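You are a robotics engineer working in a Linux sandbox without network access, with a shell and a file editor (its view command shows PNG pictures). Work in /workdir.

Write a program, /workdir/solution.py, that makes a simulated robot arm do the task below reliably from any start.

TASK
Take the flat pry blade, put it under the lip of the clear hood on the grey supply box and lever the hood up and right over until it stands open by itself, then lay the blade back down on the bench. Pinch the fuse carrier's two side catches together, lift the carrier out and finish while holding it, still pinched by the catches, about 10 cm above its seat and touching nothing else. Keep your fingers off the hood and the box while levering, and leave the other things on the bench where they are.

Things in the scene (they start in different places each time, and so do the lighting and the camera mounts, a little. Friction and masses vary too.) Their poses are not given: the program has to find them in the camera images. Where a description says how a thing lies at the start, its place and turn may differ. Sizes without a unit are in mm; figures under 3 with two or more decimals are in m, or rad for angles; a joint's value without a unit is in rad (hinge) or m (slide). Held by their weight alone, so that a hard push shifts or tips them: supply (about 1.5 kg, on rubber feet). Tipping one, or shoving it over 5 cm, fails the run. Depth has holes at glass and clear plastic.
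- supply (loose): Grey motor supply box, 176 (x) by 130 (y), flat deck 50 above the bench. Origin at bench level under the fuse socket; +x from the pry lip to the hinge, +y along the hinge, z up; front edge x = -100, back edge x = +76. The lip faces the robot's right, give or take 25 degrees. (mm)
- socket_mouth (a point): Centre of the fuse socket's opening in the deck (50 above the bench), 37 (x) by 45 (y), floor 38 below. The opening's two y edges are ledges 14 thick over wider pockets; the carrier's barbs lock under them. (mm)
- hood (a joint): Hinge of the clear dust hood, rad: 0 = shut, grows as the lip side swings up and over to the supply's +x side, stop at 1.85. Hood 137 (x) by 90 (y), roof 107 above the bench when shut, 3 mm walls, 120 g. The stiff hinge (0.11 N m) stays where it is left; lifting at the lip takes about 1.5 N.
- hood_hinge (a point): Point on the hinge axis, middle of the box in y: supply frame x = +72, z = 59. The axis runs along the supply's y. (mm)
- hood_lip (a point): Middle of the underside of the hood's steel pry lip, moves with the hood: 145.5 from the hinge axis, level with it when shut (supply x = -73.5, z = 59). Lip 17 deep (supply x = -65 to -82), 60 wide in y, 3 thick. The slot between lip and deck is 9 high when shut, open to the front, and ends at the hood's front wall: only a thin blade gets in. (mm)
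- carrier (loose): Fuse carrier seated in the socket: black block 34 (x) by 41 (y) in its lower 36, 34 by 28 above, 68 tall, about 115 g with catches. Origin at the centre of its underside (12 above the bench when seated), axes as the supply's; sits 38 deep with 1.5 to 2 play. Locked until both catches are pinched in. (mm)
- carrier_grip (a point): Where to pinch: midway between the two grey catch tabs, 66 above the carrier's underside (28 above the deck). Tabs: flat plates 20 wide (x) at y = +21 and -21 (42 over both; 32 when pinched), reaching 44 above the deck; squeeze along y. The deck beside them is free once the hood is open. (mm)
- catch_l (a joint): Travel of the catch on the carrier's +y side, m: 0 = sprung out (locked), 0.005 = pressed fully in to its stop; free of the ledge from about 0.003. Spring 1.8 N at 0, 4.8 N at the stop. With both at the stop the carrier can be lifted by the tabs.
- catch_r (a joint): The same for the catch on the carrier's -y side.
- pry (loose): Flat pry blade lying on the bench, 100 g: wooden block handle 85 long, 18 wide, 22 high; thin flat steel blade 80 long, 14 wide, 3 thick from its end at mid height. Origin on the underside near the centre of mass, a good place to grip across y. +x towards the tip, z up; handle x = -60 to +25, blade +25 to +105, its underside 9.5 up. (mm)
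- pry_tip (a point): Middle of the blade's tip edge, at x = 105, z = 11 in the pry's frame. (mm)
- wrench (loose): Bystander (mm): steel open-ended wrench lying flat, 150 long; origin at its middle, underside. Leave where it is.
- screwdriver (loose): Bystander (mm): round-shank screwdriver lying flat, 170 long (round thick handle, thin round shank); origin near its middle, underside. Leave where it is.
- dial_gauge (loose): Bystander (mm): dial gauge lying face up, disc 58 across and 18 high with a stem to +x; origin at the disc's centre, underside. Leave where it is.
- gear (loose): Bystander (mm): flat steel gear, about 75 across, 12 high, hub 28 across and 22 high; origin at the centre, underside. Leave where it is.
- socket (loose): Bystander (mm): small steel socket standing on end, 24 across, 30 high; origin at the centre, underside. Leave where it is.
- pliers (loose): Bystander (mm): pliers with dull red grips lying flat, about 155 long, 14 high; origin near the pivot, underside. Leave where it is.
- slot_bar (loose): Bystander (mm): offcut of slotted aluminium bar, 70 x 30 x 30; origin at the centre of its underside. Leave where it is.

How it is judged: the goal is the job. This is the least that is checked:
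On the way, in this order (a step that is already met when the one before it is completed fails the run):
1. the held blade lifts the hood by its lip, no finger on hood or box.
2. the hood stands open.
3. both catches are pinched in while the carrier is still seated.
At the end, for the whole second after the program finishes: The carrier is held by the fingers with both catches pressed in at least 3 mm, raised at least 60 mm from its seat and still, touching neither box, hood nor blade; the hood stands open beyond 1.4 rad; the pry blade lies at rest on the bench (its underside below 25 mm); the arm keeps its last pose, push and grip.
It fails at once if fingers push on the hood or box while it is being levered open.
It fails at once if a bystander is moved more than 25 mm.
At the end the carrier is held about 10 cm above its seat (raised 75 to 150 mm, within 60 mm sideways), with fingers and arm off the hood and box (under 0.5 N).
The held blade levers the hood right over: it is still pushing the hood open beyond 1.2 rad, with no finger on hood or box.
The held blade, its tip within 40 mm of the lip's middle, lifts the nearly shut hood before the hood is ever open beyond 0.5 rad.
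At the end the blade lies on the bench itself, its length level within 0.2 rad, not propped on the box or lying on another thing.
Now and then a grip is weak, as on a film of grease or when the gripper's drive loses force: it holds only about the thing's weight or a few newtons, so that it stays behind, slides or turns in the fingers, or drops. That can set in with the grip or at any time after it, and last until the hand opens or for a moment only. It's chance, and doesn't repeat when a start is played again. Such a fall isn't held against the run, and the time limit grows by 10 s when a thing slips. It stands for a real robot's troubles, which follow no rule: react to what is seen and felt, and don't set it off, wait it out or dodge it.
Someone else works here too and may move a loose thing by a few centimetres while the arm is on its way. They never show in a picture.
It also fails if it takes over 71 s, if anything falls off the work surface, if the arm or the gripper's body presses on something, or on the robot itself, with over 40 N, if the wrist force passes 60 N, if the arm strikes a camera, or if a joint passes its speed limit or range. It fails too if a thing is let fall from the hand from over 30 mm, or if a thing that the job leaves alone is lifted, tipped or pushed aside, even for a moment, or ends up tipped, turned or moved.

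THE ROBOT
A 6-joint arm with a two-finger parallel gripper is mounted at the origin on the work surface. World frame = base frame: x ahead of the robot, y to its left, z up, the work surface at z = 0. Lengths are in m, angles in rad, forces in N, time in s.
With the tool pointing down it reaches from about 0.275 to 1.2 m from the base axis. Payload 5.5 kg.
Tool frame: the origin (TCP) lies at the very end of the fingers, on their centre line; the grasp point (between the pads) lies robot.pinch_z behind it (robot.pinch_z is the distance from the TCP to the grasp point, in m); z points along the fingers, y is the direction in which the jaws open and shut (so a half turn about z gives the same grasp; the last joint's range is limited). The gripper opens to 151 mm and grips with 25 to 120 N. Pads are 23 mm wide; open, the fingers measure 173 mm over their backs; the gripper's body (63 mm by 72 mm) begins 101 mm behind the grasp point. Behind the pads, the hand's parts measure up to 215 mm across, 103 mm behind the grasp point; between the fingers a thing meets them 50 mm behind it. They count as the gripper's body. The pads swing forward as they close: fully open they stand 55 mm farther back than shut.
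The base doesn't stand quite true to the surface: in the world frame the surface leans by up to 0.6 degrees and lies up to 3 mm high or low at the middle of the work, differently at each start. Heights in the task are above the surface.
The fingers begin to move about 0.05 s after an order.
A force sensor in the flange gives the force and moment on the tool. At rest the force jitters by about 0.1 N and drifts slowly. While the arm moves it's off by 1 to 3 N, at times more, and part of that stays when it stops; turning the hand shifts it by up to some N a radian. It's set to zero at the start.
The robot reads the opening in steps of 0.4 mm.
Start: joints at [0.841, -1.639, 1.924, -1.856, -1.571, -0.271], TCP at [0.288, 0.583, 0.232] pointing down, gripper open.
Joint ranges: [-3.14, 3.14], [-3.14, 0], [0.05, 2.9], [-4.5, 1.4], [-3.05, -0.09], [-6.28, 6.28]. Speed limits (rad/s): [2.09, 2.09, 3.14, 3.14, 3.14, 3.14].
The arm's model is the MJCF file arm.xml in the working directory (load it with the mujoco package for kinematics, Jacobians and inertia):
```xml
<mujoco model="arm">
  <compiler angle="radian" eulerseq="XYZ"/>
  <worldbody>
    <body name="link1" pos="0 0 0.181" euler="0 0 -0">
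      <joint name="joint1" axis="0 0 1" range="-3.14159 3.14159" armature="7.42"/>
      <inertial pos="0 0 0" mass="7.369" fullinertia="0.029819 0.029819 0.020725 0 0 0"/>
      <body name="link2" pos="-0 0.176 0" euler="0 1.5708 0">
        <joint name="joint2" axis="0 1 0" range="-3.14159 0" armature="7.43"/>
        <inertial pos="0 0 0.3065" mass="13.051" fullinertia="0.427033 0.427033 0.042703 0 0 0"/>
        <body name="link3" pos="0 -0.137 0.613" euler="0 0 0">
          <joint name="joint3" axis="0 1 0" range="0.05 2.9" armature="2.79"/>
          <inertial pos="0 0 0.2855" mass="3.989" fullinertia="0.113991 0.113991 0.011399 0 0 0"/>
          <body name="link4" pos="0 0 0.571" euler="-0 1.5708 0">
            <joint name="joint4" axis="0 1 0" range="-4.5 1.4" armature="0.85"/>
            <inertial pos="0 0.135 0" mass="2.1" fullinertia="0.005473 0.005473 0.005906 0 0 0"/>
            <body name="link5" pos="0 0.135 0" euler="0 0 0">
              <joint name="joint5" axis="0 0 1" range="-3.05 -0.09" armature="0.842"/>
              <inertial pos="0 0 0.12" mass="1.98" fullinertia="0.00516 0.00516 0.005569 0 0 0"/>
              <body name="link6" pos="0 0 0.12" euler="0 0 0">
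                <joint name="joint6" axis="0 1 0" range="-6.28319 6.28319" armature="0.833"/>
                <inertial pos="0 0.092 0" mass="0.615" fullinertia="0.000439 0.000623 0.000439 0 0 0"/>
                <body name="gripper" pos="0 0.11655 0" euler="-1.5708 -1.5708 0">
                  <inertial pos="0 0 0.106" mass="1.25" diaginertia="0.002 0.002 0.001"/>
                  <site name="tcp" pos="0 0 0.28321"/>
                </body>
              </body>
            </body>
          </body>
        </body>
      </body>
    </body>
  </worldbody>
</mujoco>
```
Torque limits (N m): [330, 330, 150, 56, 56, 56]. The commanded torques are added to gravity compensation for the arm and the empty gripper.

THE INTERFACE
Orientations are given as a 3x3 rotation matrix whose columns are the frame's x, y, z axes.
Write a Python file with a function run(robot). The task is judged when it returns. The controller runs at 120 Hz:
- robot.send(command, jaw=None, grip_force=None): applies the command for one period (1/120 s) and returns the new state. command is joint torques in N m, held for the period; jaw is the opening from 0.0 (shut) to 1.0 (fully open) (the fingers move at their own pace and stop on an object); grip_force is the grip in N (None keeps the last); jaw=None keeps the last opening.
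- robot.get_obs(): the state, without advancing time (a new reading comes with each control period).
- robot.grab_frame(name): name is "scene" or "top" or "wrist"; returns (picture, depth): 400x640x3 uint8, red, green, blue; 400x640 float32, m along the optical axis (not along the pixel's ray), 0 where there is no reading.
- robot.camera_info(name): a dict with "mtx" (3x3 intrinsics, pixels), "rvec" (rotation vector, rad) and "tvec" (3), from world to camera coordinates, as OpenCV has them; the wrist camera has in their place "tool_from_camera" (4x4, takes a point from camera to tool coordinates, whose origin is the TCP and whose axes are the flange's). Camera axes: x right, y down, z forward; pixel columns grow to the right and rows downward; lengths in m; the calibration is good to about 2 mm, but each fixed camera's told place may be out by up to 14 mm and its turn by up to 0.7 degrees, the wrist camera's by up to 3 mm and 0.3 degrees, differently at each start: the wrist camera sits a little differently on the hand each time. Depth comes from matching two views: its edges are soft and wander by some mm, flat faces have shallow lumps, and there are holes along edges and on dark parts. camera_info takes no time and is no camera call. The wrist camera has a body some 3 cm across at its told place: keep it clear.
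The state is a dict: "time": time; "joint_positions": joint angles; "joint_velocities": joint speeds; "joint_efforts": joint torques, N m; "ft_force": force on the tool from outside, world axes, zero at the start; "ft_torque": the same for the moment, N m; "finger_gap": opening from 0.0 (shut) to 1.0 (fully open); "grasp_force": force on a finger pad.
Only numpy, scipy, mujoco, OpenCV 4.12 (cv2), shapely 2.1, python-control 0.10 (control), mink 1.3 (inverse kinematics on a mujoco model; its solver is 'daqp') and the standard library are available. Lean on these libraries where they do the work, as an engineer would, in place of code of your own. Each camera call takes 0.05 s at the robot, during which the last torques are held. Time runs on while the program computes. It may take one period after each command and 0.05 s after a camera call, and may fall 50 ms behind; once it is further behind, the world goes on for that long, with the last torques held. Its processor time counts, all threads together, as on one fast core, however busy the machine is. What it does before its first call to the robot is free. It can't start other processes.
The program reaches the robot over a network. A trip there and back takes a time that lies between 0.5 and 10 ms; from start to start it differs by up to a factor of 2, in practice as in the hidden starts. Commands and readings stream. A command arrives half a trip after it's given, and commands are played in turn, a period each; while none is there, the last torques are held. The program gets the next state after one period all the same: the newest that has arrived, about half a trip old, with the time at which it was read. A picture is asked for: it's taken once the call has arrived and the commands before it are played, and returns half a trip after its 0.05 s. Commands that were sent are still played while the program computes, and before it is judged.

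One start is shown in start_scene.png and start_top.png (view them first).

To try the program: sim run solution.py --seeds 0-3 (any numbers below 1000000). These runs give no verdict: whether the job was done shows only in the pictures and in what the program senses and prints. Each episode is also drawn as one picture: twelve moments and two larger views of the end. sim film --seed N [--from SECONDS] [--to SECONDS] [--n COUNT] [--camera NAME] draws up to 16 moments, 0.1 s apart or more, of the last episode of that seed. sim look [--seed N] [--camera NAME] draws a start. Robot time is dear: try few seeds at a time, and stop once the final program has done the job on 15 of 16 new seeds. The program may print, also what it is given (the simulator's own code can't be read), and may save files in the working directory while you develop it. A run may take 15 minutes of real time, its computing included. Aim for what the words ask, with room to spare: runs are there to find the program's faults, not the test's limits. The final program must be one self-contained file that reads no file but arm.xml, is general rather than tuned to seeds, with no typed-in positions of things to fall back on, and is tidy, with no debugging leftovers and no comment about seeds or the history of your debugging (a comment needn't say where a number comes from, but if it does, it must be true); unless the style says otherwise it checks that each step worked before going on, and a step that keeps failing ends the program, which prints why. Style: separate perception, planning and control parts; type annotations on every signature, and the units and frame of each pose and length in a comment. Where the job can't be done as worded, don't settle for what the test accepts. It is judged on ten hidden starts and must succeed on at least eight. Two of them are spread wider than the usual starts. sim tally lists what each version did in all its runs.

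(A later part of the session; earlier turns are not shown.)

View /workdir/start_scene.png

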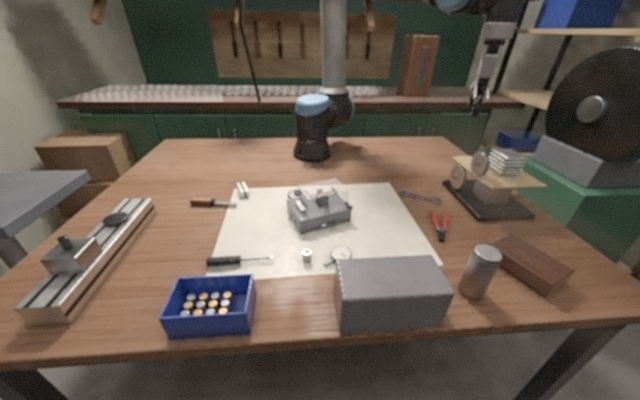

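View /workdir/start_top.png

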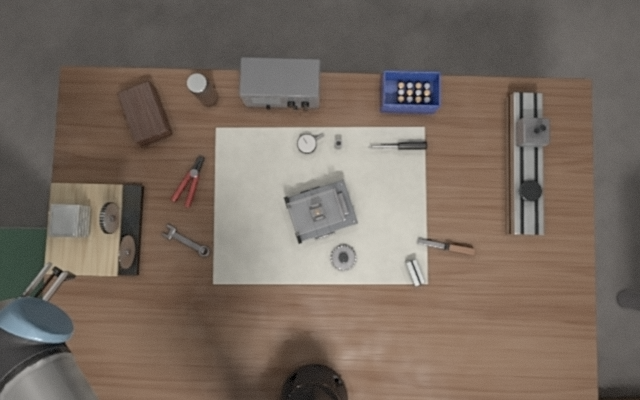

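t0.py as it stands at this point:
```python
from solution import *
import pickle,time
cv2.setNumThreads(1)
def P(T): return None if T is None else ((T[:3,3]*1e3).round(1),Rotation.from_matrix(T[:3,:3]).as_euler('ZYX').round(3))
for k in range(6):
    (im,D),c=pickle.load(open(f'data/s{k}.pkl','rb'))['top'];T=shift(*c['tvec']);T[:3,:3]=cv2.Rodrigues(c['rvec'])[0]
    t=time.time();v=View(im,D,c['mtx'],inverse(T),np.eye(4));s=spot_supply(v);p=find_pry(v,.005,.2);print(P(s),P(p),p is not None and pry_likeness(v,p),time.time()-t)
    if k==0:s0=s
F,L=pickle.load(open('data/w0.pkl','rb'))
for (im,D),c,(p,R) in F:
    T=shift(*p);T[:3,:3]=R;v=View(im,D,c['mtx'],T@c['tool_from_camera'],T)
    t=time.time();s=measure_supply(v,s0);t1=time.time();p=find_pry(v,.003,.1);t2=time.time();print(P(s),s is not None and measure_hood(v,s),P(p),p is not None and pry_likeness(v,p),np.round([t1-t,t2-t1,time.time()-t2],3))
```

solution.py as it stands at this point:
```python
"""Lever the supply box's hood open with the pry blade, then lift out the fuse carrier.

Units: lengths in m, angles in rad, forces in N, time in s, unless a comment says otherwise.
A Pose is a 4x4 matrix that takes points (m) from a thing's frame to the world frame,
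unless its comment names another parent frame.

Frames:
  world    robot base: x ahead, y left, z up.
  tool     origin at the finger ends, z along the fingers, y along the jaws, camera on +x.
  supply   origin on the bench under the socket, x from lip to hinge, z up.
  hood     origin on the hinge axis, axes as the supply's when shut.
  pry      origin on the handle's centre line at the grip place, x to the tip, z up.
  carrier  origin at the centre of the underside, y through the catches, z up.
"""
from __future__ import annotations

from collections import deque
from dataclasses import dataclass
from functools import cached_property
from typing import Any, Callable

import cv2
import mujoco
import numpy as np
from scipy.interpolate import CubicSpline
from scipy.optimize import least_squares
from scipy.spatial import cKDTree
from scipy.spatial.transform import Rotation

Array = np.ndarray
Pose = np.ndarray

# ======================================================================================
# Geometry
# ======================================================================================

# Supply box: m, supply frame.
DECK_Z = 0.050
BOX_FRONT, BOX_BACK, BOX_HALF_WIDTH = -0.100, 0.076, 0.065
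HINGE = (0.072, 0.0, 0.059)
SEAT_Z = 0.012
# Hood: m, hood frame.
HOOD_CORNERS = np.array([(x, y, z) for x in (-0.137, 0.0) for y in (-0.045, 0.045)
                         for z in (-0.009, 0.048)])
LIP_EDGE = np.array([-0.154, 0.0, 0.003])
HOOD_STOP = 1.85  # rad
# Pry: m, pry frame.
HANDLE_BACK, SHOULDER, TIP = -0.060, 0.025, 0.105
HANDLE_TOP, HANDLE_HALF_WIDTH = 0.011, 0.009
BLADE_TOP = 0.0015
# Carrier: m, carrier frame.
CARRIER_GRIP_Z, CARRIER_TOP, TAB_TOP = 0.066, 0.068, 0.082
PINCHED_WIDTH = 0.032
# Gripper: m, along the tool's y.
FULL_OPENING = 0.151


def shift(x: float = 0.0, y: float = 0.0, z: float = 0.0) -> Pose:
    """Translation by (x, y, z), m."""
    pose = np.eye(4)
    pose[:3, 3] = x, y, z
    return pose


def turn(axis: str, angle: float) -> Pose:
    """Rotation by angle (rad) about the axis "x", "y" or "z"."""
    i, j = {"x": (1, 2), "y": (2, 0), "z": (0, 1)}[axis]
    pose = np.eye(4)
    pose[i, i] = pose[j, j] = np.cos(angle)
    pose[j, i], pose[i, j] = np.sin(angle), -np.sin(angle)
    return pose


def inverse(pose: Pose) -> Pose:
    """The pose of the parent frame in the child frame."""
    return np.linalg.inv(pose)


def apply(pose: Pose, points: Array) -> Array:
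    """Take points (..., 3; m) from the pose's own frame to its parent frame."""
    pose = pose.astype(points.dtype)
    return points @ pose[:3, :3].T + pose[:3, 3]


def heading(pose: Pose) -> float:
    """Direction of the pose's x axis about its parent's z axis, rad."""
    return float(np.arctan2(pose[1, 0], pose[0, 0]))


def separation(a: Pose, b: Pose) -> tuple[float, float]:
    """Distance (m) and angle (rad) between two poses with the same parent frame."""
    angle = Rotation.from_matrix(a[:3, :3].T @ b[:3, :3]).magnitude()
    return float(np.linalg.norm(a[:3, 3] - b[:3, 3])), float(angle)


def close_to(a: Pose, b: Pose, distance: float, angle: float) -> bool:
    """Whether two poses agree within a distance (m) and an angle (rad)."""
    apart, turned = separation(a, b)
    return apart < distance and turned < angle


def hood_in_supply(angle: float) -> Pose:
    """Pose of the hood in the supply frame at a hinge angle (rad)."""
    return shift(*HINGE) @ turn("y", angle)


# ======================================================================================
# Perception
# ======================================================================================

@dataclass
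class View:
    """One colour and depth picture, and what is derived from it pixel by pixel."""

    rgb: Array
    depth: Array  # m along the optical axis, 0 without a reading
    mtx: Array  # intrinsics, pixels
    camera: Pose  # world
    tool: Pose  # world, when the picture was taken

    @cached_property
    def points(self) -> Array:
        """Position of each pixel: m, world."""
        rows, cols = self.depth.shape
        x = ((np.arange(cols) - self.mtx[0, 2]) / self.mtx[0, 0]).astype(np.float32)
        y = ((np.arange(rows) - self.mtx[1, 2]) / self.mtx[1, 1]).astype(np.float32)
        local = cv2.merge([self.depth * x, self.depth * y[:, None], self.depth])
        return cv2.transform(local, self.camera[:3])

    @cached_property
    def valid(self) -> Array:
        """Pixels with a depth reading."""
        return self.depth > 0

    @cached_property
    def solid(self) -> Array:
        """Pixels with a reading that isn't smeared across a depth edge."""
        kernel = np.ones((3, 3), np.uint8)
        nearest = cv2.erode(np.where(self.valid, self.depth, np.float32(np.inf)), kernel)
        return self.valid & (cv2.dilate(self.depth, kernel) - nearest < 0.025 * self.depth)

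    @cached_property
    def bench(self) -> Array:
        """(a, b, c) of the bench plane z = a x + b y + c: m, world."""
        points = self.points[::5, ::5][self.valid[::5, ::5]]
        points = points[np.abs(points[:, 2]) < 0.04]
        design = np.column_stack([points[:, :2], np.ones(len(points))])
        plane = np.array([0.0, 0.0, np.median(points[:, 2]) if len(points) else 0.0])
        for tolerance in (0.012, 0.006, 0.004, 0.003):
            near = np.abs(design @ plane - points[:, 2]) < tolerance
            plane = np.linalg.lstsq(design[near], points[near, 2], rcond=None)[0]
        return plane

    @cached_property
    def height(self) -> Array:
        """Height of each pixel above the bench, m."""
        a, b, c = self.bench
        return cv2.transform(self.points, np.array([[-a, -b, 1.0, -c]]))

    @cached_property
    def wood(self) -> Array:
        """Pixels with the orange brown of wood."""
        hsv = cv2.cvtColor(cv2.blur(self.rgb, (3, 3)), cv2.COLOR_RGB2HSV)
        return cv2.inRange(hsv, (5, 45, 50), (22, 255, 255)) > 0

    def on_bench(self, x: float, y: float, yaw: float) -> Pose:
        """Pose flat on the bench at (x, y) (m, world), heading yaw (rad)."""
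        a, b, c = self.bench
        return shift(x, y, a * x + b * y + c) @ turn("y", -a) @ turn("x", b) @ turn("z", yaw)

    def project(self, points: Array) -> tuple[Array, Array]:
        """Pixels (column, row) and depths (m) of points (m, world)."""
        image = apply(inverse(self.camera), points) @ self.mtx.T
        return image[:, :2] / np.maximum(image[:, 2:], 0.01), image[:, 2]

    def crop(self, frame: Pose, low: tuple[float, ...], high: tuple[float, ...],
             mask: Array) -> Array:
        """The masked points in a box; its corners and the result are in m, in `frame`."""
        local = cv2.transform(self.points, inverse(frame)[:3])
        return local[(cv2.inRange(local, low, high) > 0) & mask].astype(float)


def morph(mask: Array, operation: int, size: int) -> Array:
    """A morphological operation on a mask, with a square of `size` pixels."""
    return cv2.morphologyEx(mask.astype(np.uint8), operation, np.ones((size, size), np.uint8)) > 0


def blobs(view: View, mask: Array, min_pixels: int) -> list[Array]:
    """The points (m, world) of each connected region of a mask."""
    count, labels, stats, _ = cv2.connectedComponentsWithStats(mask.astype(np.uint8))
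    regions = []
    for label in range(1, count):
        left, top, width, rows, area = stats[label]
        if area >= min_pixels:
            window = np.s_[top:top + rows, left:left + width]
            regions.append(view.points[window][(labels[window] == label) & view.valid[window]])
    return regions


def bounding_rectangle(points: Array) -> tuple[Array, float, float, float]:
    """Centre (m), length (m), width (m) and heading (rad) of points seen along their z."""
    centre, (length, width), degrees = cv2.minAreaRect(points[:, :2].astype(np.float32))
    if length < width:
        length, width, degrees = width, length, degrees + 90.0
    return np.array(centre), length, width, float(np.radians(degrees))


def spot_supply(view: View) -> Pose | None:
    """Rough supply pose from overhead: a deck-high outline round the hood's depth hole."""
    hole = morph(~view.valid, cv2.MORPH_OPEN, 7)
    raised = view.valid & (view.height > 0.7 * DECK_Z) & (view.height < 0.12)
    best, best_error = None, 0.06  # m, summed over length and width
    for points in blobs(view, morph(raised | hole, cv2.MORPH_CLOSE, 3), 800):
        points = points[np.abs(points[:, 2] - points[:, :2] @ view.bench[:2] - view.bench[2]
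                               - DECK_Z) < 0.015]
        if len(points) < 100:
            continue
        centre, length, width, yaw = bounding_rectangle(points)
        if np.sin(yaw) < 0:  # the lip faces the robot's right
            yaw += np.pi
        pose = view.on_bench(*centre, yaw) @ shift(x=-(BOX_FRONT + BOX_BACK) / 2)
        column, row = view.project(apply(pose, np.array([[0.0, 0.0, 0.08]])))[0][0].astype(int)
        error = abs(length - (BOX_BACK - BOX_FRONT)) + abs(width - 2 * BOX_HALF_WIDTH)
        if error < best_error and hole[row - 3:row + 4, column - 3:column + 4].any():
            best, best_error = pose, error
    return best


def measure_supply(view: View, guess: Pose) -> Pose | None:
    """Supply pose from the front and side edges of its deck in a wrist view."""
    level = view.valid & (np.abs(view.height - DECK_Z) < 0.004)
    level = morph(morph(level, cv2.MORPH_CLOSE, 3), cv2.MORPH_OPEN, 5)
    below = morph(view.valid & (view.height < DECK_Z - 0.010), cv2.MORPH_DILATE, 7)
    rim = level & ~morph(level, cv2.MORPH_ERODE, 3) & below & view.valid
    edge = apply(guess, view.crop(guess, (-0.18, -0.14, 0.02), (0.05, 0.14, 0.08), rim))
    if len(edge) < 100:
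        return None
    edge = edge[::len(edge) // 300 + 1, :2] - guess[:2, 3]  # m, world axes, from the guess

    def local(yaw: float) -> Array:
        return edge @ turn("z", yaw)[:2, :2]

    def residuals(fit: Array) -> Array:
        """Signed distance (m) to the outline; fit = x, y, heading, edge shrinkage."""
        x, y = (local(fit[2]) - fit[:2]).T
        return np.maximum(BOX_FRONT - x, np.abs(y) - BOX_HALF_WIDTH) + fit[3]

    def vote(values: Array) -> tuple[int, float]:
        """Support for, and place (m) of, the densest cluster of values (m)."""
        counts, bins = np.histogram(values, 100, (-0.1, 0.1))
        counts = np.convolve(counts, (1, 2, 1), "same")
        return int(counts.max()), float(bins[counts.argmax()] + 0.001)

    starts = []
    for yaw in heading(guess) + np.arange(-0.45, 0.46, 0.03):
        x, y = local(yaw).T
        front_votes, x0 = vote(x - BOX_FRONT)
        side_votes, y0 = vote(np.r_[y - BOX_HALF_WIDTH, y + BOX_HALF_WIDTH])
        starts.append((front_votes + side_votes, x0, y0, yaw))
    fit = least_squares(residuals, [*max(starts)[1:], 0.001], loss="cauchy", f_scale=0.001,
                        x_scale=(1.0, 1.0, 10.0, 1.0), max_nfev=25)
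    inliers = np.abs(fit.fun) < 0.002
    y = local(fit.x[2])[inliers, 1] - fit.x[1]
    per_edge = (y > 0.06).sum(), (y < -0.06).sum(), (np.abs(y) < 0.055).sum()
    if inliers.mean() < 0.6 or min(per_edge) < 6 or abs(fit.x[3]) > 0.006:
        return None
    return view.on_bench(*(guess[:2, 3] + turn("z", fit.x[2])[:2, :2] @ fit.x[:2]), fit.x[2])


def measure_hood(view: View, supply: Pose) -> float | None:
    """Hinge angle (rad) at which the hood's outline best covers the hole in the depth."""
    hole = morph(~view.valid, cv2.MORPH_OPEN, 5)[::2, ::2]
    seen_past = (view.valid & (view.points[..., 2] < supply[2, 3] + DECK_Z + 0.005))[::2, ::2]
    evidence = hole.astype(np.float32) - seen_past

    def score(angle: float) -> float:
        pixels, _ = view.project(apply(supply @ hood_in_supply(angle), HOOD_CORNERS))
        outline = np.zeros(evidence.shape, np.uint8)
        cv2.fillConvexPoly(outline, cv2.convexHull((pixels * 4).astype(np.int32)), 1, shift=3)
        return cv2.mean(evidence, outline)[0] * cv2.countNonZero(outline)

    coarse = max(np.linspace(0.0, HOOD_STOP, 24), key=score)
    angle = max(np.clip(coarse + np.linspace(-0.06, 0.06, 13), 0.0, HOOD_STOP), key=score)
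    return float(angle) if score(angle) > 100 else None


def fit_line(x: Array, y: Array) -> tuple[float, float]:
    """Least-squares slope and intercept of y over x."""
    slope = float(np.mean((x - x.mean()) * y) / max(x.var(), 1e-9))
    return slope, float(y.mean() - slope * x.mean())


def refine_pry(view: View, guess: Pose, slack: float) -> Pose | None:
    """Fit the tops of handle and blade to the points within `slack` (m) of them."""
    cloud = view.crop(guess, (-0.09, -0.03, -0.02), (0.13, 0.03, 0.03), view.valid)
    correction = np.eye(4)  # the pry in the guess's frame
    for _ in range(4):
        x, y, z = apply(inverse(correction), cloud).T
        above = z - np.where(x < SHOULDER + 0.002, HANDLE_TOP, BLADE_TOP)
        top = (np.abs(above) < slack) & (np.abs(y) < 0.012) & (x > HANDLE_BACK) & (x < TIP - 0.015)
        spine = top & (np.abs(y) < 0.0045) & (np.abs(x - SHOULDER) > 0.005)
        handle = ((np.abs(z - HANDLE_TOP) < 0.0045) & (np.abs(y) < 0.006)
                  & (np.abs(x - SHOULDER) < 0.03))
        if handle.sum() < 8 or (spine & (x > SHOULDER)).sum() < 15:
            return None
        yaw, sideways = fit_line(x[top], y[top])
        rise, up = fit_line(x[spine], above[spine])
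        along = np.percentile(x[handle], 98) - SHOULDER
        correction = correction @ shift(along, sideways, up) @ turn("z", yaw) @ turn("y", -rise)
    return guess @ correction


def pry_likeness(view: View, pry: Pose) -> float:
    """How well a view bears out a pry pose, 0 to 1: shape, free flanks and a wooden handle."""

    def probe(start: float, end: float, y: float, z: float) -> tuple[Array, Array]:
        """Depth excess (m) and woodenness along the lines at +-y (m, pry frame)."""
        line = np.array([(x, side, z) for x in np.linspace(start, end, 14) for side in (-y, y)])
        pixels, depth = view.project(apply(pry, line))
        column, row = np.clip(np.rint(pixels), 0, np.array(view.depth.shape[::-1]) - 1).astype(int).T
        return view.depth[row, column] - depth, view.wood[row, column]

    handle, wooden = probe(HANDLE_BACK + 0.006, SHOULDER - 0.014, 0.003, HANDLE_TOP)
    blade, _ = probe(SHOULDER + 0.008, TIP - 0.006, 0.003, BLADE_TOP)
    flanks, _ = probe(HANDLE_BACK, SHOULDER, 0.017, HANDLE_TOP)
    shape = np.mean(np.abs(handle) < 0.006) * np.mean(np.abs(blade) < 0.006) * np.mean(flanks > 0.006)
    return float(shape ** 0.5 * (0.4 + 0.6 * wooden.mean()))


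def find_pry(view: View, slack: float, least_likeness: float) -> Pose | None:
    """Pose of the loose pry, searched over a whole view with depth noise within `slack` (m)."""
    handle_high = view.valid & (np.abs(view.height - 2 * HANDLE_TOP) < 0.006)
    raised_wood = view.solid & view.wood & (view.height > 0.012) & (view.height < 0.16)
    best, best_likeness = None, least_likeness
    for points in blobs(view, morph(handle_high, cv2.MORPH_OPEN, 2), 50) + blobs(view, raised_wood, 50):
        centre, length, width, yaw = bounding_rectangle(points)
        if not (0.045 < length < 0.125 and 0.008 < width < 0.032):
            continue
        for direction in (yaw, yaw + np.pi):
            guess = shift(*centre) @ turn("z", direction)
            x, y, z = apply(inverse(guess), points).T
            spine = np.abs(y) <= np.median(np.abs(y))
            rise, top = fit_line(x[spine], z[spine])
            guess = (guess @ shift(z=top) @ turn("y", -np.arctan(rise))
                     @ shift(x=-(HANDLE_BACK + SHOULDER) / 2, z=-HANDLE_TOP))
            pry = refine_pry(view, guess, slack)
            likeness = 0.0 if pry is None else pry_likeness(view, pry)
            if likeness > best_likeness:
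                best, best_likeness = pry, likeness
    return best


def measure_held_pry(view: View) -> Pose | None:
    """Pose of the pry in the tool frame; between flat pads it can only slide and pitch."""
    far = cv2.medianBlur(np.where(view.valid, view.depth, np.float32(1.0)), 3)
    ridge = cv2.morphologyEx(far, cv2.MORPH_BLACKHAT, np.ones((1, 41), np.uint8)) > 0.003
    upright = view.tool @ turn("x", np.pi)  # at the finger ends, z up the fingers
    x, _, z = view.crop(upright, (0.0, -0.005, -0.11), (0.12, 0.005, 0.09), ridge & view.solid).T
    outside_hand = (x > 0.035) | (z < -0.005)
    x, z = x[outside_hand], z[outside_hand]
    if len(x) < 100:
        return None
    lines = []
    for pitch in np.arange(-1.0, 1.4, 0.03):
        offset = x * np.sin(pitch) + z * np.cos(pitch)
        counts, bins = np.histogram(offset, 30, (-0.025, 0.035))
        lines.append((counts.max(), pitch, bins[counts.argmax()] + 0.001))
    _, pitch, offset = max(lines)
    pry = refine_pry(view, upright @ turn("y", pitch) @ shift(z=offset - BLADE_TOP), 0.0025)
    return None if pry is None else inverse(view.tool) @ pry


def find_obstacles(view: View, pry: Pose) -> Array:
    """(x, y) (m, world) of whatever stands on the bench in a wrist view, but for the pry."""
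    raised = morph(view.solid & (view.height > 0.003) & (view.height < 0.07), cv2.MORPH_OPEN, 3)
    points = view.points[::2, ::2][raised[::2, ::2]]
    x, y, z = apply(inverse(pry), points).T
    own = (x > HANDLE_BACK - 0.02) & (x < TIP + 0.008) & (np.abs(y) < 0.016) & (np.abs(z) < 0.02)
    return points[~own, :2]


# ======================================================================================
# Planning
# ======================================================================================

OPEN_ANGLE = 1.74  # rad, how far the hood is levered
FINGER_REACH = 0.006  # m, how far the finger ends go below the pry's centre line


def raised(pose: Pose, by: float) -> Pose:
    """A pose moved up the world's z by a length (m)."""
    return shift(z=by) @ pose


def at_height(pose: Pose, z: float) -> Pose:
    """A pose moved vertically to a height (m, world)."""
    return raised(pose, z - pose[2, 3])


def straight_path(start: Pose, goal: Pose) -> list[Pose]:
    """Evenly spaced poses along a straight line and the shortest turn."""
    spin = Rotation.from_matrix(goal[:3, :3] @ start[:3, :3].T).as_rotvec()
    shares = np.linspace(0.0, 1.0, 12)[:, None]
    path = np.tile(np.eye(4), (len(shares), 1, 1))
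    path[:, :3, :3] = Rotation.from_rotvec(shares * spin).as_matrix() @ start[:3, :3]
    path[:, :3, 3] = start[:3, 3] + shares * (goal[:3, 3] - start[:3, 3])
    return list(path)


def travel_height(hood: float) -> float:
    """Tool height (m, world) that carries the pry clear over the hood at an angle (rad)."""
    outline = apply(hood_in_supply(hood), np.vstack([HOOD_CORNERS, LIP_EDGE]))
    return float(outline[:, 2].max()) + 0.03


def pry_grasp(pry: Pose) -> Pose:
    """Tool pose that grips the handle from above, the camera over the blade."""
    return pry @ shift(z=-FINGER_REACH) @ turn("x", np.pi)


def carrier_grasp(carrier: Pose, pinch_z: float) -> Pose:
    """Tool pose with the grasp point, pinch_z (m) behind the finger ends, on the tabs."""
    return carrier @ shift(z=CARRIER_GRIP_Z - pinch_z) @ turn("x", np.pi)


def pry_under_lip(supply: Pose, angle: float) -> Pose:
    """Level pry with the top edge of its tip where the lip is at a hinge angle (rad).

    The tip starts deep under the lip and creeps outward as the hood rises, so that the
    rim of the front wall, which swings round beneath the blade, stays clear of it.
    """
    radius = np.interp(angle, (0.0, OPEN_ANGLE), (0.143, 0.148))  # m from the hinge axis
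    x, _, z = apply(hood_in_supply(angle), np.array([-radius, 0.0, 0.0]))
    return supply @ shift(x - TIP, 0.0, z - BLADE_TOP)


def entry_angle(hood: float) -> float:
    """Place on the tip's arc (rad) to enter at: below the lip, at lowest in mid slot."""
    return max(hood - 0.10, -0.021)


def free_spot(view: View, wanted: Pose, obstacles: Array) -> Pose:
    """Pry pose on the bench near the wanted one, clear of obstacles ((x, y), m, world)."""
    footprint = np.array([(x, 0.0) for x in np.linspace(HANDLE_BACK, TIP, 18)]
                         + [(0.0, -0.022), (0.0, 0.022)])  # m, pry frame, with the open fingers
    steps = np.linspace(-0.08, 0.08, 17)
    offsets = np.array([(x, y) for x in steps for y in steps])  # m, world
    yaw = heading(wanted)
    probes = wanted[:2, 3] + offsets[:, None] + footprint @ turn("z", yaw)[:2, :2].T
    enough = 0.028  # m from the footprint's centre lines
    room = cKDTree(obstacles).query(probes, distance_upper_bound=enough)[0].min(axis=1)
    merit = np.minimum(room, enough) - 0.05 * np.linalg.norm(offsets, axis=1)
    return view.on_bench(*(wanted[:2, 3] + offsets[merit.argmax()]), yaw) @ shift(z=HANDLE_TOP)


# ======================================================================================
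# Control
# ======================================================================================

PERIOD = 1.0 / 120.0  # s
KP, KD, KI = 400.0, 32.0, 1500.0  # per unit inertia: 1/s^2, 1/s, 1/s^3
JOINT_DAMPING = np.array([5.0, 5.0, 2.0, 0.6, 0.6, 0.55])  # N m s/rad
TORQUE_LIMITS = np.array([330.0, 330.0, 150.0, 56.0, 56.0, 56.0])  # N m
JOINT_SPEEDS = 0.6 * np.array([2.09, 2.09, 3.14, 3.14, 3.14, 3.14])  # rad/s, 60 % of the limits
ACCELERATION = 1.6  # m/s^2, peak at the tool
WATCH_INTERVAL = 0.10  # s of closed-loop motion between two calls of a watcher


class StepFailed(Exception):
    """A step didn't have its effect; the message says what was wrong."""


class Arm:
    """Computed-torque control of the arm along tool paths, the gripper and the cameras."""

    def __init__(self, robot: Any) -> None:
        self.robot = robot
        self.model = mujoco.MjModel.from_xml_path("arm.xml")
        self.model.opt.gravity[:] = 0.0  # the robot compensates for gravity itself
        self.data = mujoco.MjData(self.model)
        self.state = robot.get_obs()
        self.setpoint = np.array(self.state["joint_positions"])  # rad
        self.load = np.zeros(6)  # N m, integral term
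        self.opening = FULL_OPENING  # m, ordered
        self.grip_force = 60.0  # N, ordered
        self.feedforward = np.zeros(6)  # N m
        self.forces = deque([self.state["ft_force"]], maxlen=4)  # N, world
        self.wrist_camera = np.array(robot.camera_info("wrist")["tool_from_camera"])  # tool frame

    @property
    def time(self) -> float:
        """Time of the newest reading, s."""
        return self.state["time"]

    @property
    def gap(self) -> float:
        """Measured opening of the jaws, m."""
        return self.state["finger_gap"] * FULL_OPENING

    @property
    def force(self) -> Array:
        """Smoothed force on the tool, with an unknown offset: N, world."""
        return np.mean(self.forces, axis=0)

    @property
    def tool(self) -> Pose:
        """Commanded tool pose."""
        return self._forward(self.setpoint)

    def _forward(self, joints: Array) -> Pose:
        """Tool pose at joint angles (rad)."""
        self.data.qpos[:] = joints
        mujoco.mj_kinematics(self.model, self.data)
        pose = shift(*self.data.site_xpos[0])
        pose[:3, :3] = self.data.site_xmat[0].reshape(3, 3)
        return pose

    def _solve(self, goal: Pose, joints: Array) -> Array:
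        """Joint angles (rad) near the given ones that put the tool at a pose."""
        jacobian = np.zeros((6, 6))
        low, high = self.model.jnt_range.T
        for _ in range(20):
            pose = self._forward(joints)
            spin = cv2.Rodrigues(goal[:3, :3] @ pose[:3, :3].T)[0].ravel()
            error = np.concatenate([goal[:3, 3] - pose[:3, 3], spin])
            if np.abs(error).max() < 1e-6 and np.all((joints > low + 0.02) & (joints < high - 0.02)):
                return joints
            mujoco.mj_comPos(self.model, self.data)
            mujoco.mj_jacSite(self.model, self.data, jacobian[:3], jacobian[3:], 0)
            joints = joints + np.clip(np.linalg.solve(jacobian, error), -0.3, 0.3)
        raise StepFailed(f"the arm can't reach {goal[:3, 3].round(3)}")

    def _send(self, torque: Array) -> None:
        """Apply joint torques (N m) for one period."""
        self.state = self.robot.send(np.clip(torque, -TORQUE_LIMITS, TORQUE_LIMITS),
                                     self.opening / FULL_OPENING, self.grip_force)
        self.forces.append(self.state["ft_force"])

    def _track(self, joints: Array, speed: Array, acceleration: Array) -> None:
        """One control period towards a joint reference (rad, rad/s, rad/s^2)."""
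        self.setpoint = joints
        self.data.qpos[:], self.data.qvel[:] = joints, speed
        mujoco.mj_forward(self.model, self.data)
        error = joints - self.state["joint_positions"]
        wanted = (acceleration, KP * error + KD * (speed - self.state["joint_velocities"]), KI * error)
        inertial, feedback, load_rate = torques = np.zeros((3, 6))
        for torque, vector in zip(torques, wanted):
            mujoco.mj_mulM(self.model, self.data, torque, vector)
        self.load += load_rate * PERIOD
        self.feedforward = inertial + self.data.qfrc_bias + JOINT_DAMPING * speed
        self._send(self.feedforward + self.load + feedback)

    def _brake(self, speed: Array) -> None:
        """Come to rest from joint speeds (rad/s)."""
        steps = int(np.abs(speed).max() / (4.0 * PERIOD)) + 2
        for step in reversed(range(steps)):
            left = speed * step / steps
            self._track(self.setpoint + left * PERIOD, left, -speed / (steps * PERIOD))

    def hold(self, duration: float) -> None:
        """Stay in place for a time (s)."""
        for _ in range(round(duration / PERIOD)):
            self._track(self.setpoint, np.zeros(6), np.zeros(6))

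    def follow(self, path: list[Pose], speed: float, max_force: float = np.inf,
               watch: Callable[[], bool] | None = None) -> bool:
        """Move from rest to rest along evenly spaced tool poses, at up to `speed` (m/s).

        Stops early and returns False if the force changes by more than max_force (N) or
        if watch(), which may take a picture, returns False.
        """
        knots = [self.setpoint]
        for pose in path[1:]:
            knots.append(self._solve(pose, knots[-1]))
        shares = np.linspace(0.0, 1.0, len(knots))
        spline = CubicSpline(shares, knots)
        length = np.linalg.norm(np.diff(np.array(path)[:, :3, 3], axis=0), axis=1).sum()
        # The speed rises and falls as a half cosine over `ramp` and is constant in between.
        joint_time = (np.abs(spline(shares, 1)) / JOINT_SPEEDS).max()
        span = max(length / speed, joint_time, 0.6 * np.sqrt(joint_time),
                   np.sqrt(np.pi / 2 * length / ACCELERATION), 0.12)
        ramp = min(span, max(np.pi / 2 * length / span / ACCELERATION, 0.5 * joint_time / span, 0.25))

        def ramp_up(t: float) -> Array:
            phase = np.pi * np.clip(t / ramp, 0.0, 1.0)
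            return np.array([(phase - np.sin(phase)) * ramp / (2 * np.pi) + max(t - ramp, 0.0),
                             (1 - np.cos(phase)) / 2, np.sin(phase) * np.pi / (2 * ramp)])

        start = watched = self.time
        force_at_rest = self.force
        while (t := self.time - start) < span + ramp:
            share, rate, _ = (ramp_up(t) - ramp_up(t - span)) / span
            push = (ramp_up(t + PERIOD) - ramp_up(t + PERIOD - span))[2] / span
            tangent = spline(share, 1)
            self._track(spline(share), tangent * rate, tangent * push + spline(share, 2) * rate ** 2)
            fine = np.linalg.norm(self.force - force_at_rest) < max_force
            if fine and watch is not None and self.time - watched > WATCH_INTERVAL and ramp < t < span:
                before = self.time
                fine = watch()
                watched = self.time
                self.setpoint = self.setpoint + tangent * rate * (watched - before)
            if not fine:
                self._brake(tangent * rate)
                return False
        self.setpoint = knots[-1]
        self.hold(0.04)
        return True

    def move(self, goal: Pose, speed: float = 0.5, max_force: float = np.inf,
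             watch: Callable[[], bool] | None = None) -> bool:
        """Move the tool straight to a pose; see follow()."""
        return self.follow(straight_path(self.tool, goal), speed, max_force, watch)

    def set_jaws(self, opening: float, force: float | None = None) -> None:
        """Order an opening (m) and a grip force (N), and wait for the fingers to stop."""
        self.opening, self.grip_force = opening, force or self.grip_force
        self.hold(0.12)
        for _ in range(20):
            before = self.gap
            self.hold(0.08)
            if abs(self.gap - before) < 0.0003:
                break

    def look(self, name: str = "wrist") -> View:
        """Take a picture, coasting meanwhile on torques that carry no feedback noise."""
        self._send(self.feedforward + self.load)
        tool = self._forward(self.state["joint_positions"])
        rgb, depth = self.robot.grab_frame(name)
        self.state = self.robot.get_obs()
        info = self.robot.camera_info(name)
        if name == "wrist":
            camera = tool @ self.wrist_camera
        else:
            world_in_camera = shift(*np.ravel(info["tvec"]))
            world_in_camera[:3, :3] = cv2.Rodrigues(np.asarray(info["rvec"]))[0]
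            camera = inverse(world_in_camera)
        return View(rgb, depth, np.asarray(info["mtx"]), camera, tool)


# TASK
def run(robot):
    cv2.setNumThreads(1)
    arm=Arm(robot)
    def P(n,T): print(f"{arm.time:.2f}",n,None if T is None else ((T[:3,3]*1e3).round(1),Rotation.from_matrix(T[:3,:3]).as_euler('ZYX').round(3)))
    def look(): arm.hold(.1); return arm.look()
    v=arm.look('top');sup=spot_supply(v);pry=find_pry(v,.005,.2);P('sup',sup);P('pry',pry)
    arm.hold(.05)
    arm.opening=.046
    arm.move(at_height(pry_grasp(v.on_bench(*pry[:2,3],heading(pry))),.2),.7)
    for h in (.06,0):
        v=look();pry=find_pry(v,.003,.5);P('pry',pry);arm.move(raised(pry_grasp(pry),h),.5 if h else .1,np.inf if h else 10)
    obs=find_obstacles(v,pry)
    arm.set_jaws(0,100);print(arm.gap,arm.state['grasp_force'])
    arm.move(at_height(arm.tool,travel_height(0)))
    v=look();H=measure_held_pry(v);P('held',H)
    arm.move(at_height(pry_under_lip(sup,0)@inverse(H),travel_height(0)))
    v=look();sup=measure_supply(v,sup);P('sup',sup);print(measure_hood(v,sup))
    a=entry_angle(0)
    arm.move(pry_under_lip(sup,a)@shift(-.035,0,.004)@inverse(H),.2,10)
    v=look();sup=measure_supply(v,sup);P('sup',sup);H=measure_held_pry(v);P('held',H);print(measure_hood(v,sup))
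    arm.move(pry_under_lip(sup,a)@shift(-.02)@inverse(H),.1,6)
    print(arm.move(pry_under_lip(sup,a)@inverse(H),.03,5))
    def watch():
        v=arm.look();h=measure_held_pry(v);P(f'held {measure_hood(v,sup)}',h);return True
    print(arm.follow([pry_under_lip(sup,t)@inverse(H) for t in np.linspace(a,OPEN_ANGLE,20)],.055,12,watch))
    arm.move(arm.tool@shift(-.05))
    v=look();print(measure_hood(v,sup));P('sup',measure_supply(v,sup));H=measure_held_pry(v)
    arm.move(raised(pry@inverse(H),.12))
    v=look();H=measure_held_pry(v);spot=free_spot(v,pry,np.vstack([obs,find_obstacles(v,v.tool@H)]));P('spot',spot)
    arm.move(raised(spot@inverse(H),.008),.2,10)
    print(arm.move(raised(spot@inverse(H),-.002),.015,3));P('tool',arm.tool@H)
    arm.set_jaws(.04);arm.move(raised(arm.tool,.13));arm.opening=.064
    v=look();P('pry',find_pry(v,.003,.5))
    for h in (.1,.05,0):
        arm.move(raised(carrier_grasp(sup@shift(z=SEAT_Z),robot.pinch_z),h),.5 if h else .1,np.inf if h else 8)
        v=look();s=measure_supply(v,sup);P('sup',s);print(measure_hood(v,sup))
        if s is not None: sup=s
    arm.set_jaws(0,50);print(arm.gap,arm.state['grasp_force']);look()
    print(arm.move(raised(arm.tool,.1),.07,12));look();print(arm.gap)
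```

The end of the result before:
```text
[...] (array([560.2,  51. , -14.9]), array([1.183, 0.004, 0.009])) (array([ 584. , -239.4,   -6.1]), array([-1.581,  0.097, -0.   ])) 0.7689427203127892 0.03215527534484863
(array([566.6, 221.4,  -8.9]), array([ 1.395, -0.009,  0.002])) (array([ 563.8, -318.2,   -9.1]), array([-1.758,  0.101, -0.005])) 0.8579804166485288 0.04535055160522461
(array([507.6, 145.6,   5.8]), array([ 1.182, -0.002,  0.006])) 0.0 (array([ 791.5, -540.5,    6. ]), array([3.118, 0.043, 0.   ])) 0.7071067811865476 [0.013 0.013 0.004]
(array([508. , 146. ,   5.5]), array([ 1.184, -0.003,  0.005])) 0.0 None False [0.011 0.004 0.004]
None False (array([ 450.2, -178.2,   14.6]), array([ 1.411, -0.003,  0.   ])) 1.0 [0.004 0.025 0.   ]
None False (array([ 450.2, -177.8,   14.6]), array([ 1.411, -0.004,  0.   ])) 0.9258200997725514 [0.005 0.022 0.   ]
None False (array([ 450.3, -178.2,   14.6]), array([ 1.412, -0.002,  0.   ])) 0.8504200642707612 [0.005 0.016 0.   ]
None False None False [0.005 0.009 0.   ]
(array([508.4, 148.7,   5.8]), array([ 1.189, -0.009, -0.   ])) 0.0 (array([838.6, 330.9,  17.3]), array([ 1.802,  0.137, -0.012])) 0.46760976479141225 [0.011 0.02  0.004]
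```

```bash
cd /workdir; cat > t1.py <<'E'
from solution import *
import pickle
out=[]
for k,c0 in enumerate([(.457,-.175),(.53,-.3),(.463,-.3),(.44,-.355),(.584,-.26),(.564,-.33)]):
    (im,D),c=pickle.load(open(f'data/s{k}.pkl','rb'))['top'];T=shift(*c['tvec']);T[:3,:3]=cv2.Rodrigues(c['rvec'])[0]
    v=View(im,D,c['mtx'],inverse(T),np.eye(4));u,w=v.project(np.array([[*c0,0]]))[0][0].astype(int)
    S=np.s_[w-20:w+20,u-45:u+35];h=cv2.applyColorMap(np.clip((v.height+.005)/.035*255,0,255).astype('u1'),cv2.COLORMAP_TURBO)
    hh=v.valid & (np.abs(v.height - 2 * HANDLE_TOP) < 0.006)
    out.append(np.hstack([im[S][...,::-1],h[S],np.dstack([v.wood[S],hh[S],hh[S]]).astype('u1')*255]))
cv2.imwrite('m.png',cv2.resize(np.vstack(out),None,fx=5,fy=5,interpolation=0))
E
python t1.py
```

View /workdir/m.png

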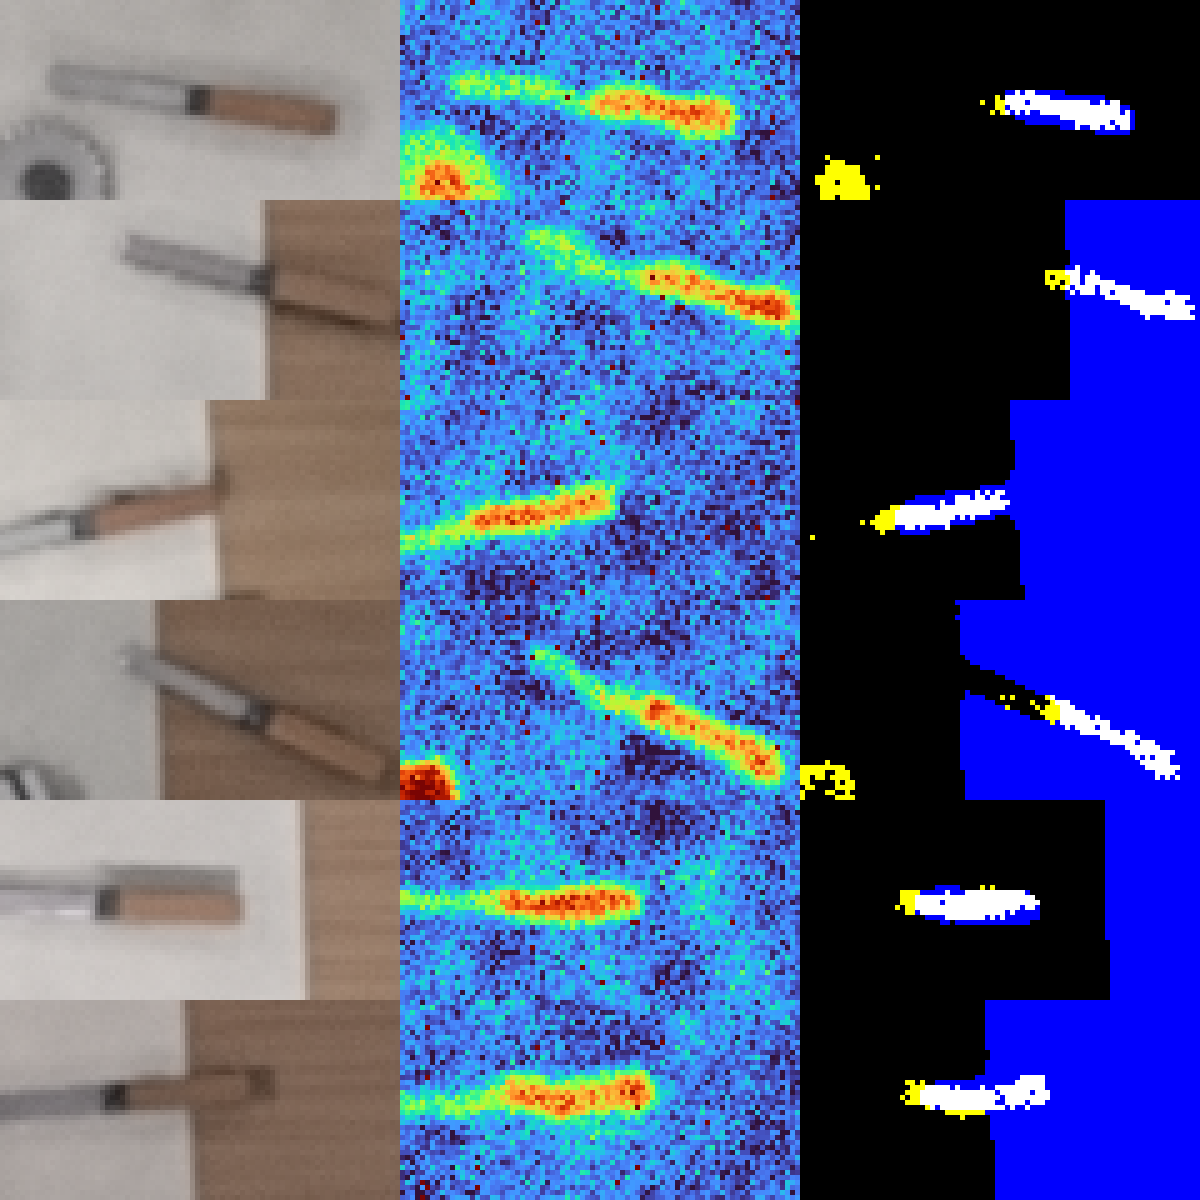

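```bash
cd /workdir; python - <<'E'
s=open('solution.py').read()
a=s.index('def pry_likeness');b=s.index('def measure_held_pry')
s=s[:a]+'''def pry_likeness(view: View, pry: Pose) -> float:
    """How well a wrist view bears out a pry pose, 0 to 1, by shape and a wooden handle."""

    def excess(probes: Array) -> Array:
        """How far (m) the camera sees past each probe (m, pry frame)."""
        world = apply(pry, probes)
        return view.sample(view.depth, world) - view.project(world)[1]

    shape = (np.mean(np.abs(excess(HANDLE_PROBES)) < 0.005) * np.mean(excess(HANDLE_FLANKS) > 0.005)
             * np.mean(np.abs(excess(BLADE_PROBES)) < 0.005) * np.mean(excess(BLADE_FLANKS) > 0.005))
    return float(shape ** 0.5 * (0.4 + 0.6 * view.sample(view.wood, apply(pry, HANDLE_PROBES)).mean()))


def measure_pry(view: View) -> Pose | None:
    """Pose of the loose pry, level or propped up, anywhere in a wrist view."""
    handle_high = view.valid & (np.abs(view.height - 2 * HANDLE_TOP) < 0.005)
    raised_wood = view.solid & view.wood & (view.height > 0.014) & (view.height < 0.16)
    best, best_likeness = None, 0.5
    for points in blobs(view, morph(handle_high, cv2.MORPH_OPEN, 3), 150) + blobs(view, raised_wood, 150):
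        centre, length, width, yaw = bounding_rectangle(points)
        if not (0.045 < length < 0.125 and 0.008 < width < 0.032):
            continue
        for direction in (yaw, yaw + np.pi):
            guess = shift(*centre) @ turn("z", direction)
            x, y, z = apply(inverse(guess), points).T
            spine = np.abs(y) <= np.median(np.abs(y))
            rise, top = fit_line(x[spine], z[spine])
            pry = refine_pry(view, guess @ shift(z=top) @ turn("y", -np.arctan(rise))
                             @ shift(x=-(HANDLE_BACK + SHOULDER) / 2, z=-HANDLE_TOP))
            likeness = 0.0 if pry is None else pry_likeness(view, pry)
            if likeness > best_likeness:
                best, best_likeness = pry, likeness
    return best


'''+s[b:]
s=s.replace('''def refine_pry(view: View, guess: Pose, slack: float) -> Pose | None:
    """Fit the tops of handle and blade to the points within `slack` (m) of them."""''','''def probe_lines(start: float, end: float, y: float, z: float) -> Array:
    """Points from x = start to end on the two lines at +-y and height z: m, pry frame."""
    return np.array([(x, side, z) for x in np.linspace(start, end, 10) for side in (-y, y)])


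HANDLE_PROBES = probe_lines(HANDLE_BACK + 0.005, SHOULDER - 0.012, 0.003, HANDLE_TOP)
HANDLE_FLANKS = probe_lines(HANDLE_BACK, SHOULDER, 0.018, HANDLE_TOP)
BLADE_PROBES = probe_lines(SHOULDER + 0.008, TIP - 0.005, 0.002, BLADE_TOP)
BLADE_FLANKS = probe_lines(SHOULDER + 0.008, TIP, 0.016, BLADE_TOP)


def spot_pry(view: View) -> Pose | None:
    """Rough pose of the pry lying on the bench, by template search in the overhead view."""
    height = cv2.medianBlur(view.height, 3)

    def misfit(wanted: float) -> Array:
        """Per pixel, 0 at the wanted height (m) above the bench and at most 1."""
        return np.minimum(np.abs(height - wanted) / 0.010, 1.0)

    handle = misfit(2 * HANDLE_TOP) + 0.7 * ~view.wood
    parts = ((HANDLE_PROBES, handle), (BLADE_PROBES, misfit(HANDLE_TOP) + 0.4 * view.wood),
             (np.vstack([HANDLE_FLANKS, BLADE_FLANKS])[::3], misfit(0.0)))
    places = view.points[::2, ::2][(view.valid & (cv2.blur(handle, (3, 3)) < 0.8))[::2, ::2]]
    if len(places) == 0:
        return None
    places = places - (0.0, 0.0, HANDLE_TOP)
    matches = []
    for yaw in np.linspace(-np.pi, np.pi, 60, endpoint=False):
        cost = sum(view.sample(costs, places[:, None] + apply(turn("z", yaw), probes)).mean(axis=1)
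                   for probes, costs in parts)
        matches.append((cost.min(), *places[cost.argmin(), :2], yaw))
    cost, x, y, yaw = min(matches)
    return view.on_bench(x, y, yaw) @ shift(z=HANDLE_TOP) if cost < 1.4 else None


def refine_pry(view: View, guess: Pose) -> Pose | None:
    """Pry pose with the tops of handle and blade fitted to the points near a guess."""''').replace('< slack)','< 0.003)')
s=s.replace('''        return image[:, :2] / np.maximum(image[:, 2:], 0.01), image[:, 2]
''','''        return image[..., :2] / np.maximum(image[..., 2:], 0.01), image[..., 2]

    def sample(self, image: Array, points: Array) -> Array:
        """Values of a per-pixel image where points (m, world) appear."""
        pixels = np.clip(np.rint(self.project(points)[0]), 0, np.array(image.shape[::-1]) - 1).astype(int)
        return image[pixels[..., 1], pixels[..., 0]]
''').replace("BLADE_TOP), 0.0025)","BLADE_TOP))").replace("find_pry(v,.005,.2)","spot_pry(v)").replace("find_pry(v,.003,.5)","measure_pry(v)")
open('solution.py','w').write(s)
E
sed -i 's/find_pry(v,.005,.2)/spot_pry(v)/;s/find_pry(v,.003,.1)/measure_pry(v)/;s/^cv2.setNum/np.set_printoptions(suppress=True);cv2.setNum/' t0.py; python t0.py
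```

```text
(array([518.8, 152.1,   5.4]), array([ 1.168, -0.006,  0.006])) (array([ 456.5, -177.4,   14.1]), array([ 1.361, -0.007,  0.005])) 0.6772656421227937 0.12886834144592285
(array([578.9,  -0.5,   2.1]), array([ 1.645,  0.006, -0.008])) (array([ 539. , -337.5,   14.5]), array([ 1.361,  0.003, -0.009])) 0.6316644678941502 0.09535551071166992
(array([621.6,  70.4,  -3. ]), array([ 1.91 , -0.013,  0.007])) (array([ 456.7, -237.5,    6.9]), array([ 1.78 , -0.012,  0.009])) 0.7293833011524187 0.0984048843383789
(array([544.6, 161. ,   8.4]), array([ 1.232, -0.011, -0.003])) (array([ 430.1, -383.2,   13.4]), array([ 1.152, -0.011, -0.002])) 0.648074069840786 0.09384465217590332
(array([560.2,  51. , -14.9]), array([1.183, 0.004, 0.009])) (array([ 588.6, -202.8,   -4. ]), array([1.571, 0.001, 0.01 ])) 0.614604751039235 0.12227749824523926
(array([566.6, 221.4,  -8.9]), array([ 1.395, -0.009,  0.002])) (array([ 570.2, -280.3,   -2.5]), array([ 1.571, -0.009,  0.   ])) 0.674536878161602 0.09766435623168945
(array([507.6, 145.6,   5.8]), array([ 1.182, -0.002,  0.006])) 0.0 None False [0.015 0.02  0.004]
(array([508. , 146. ,   5.5]), array([ 1.184, -0.003,  0.005])) 0.0 None False [0.013 0.014 0.004]
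None False (array([ 450.2, -178.2,   14.6]), array([ 1.411, -0.003,  0.   ])) 1.0 [0.004 0.015 0.   ]
None False (array([ 450.2, -177.8,   14.6]), array([ 1.411, -0.004,  0.   ])) 0.8944271909999159 [0.004 0.019 0.   ]
None False (array([ 450.3, -178.2,   14.6]), array([ 1.411, -0.002, -0.   ])) 0.8154753215150045 [0.004 0.025 0.001]
None False None False [0.006 0.016 0.   ]
(array([508.4, 148.7,   5.8]), array([ 1.189, -0.009, -0.   ])) 0.0 None False [0.014 0.029 0.005]
```

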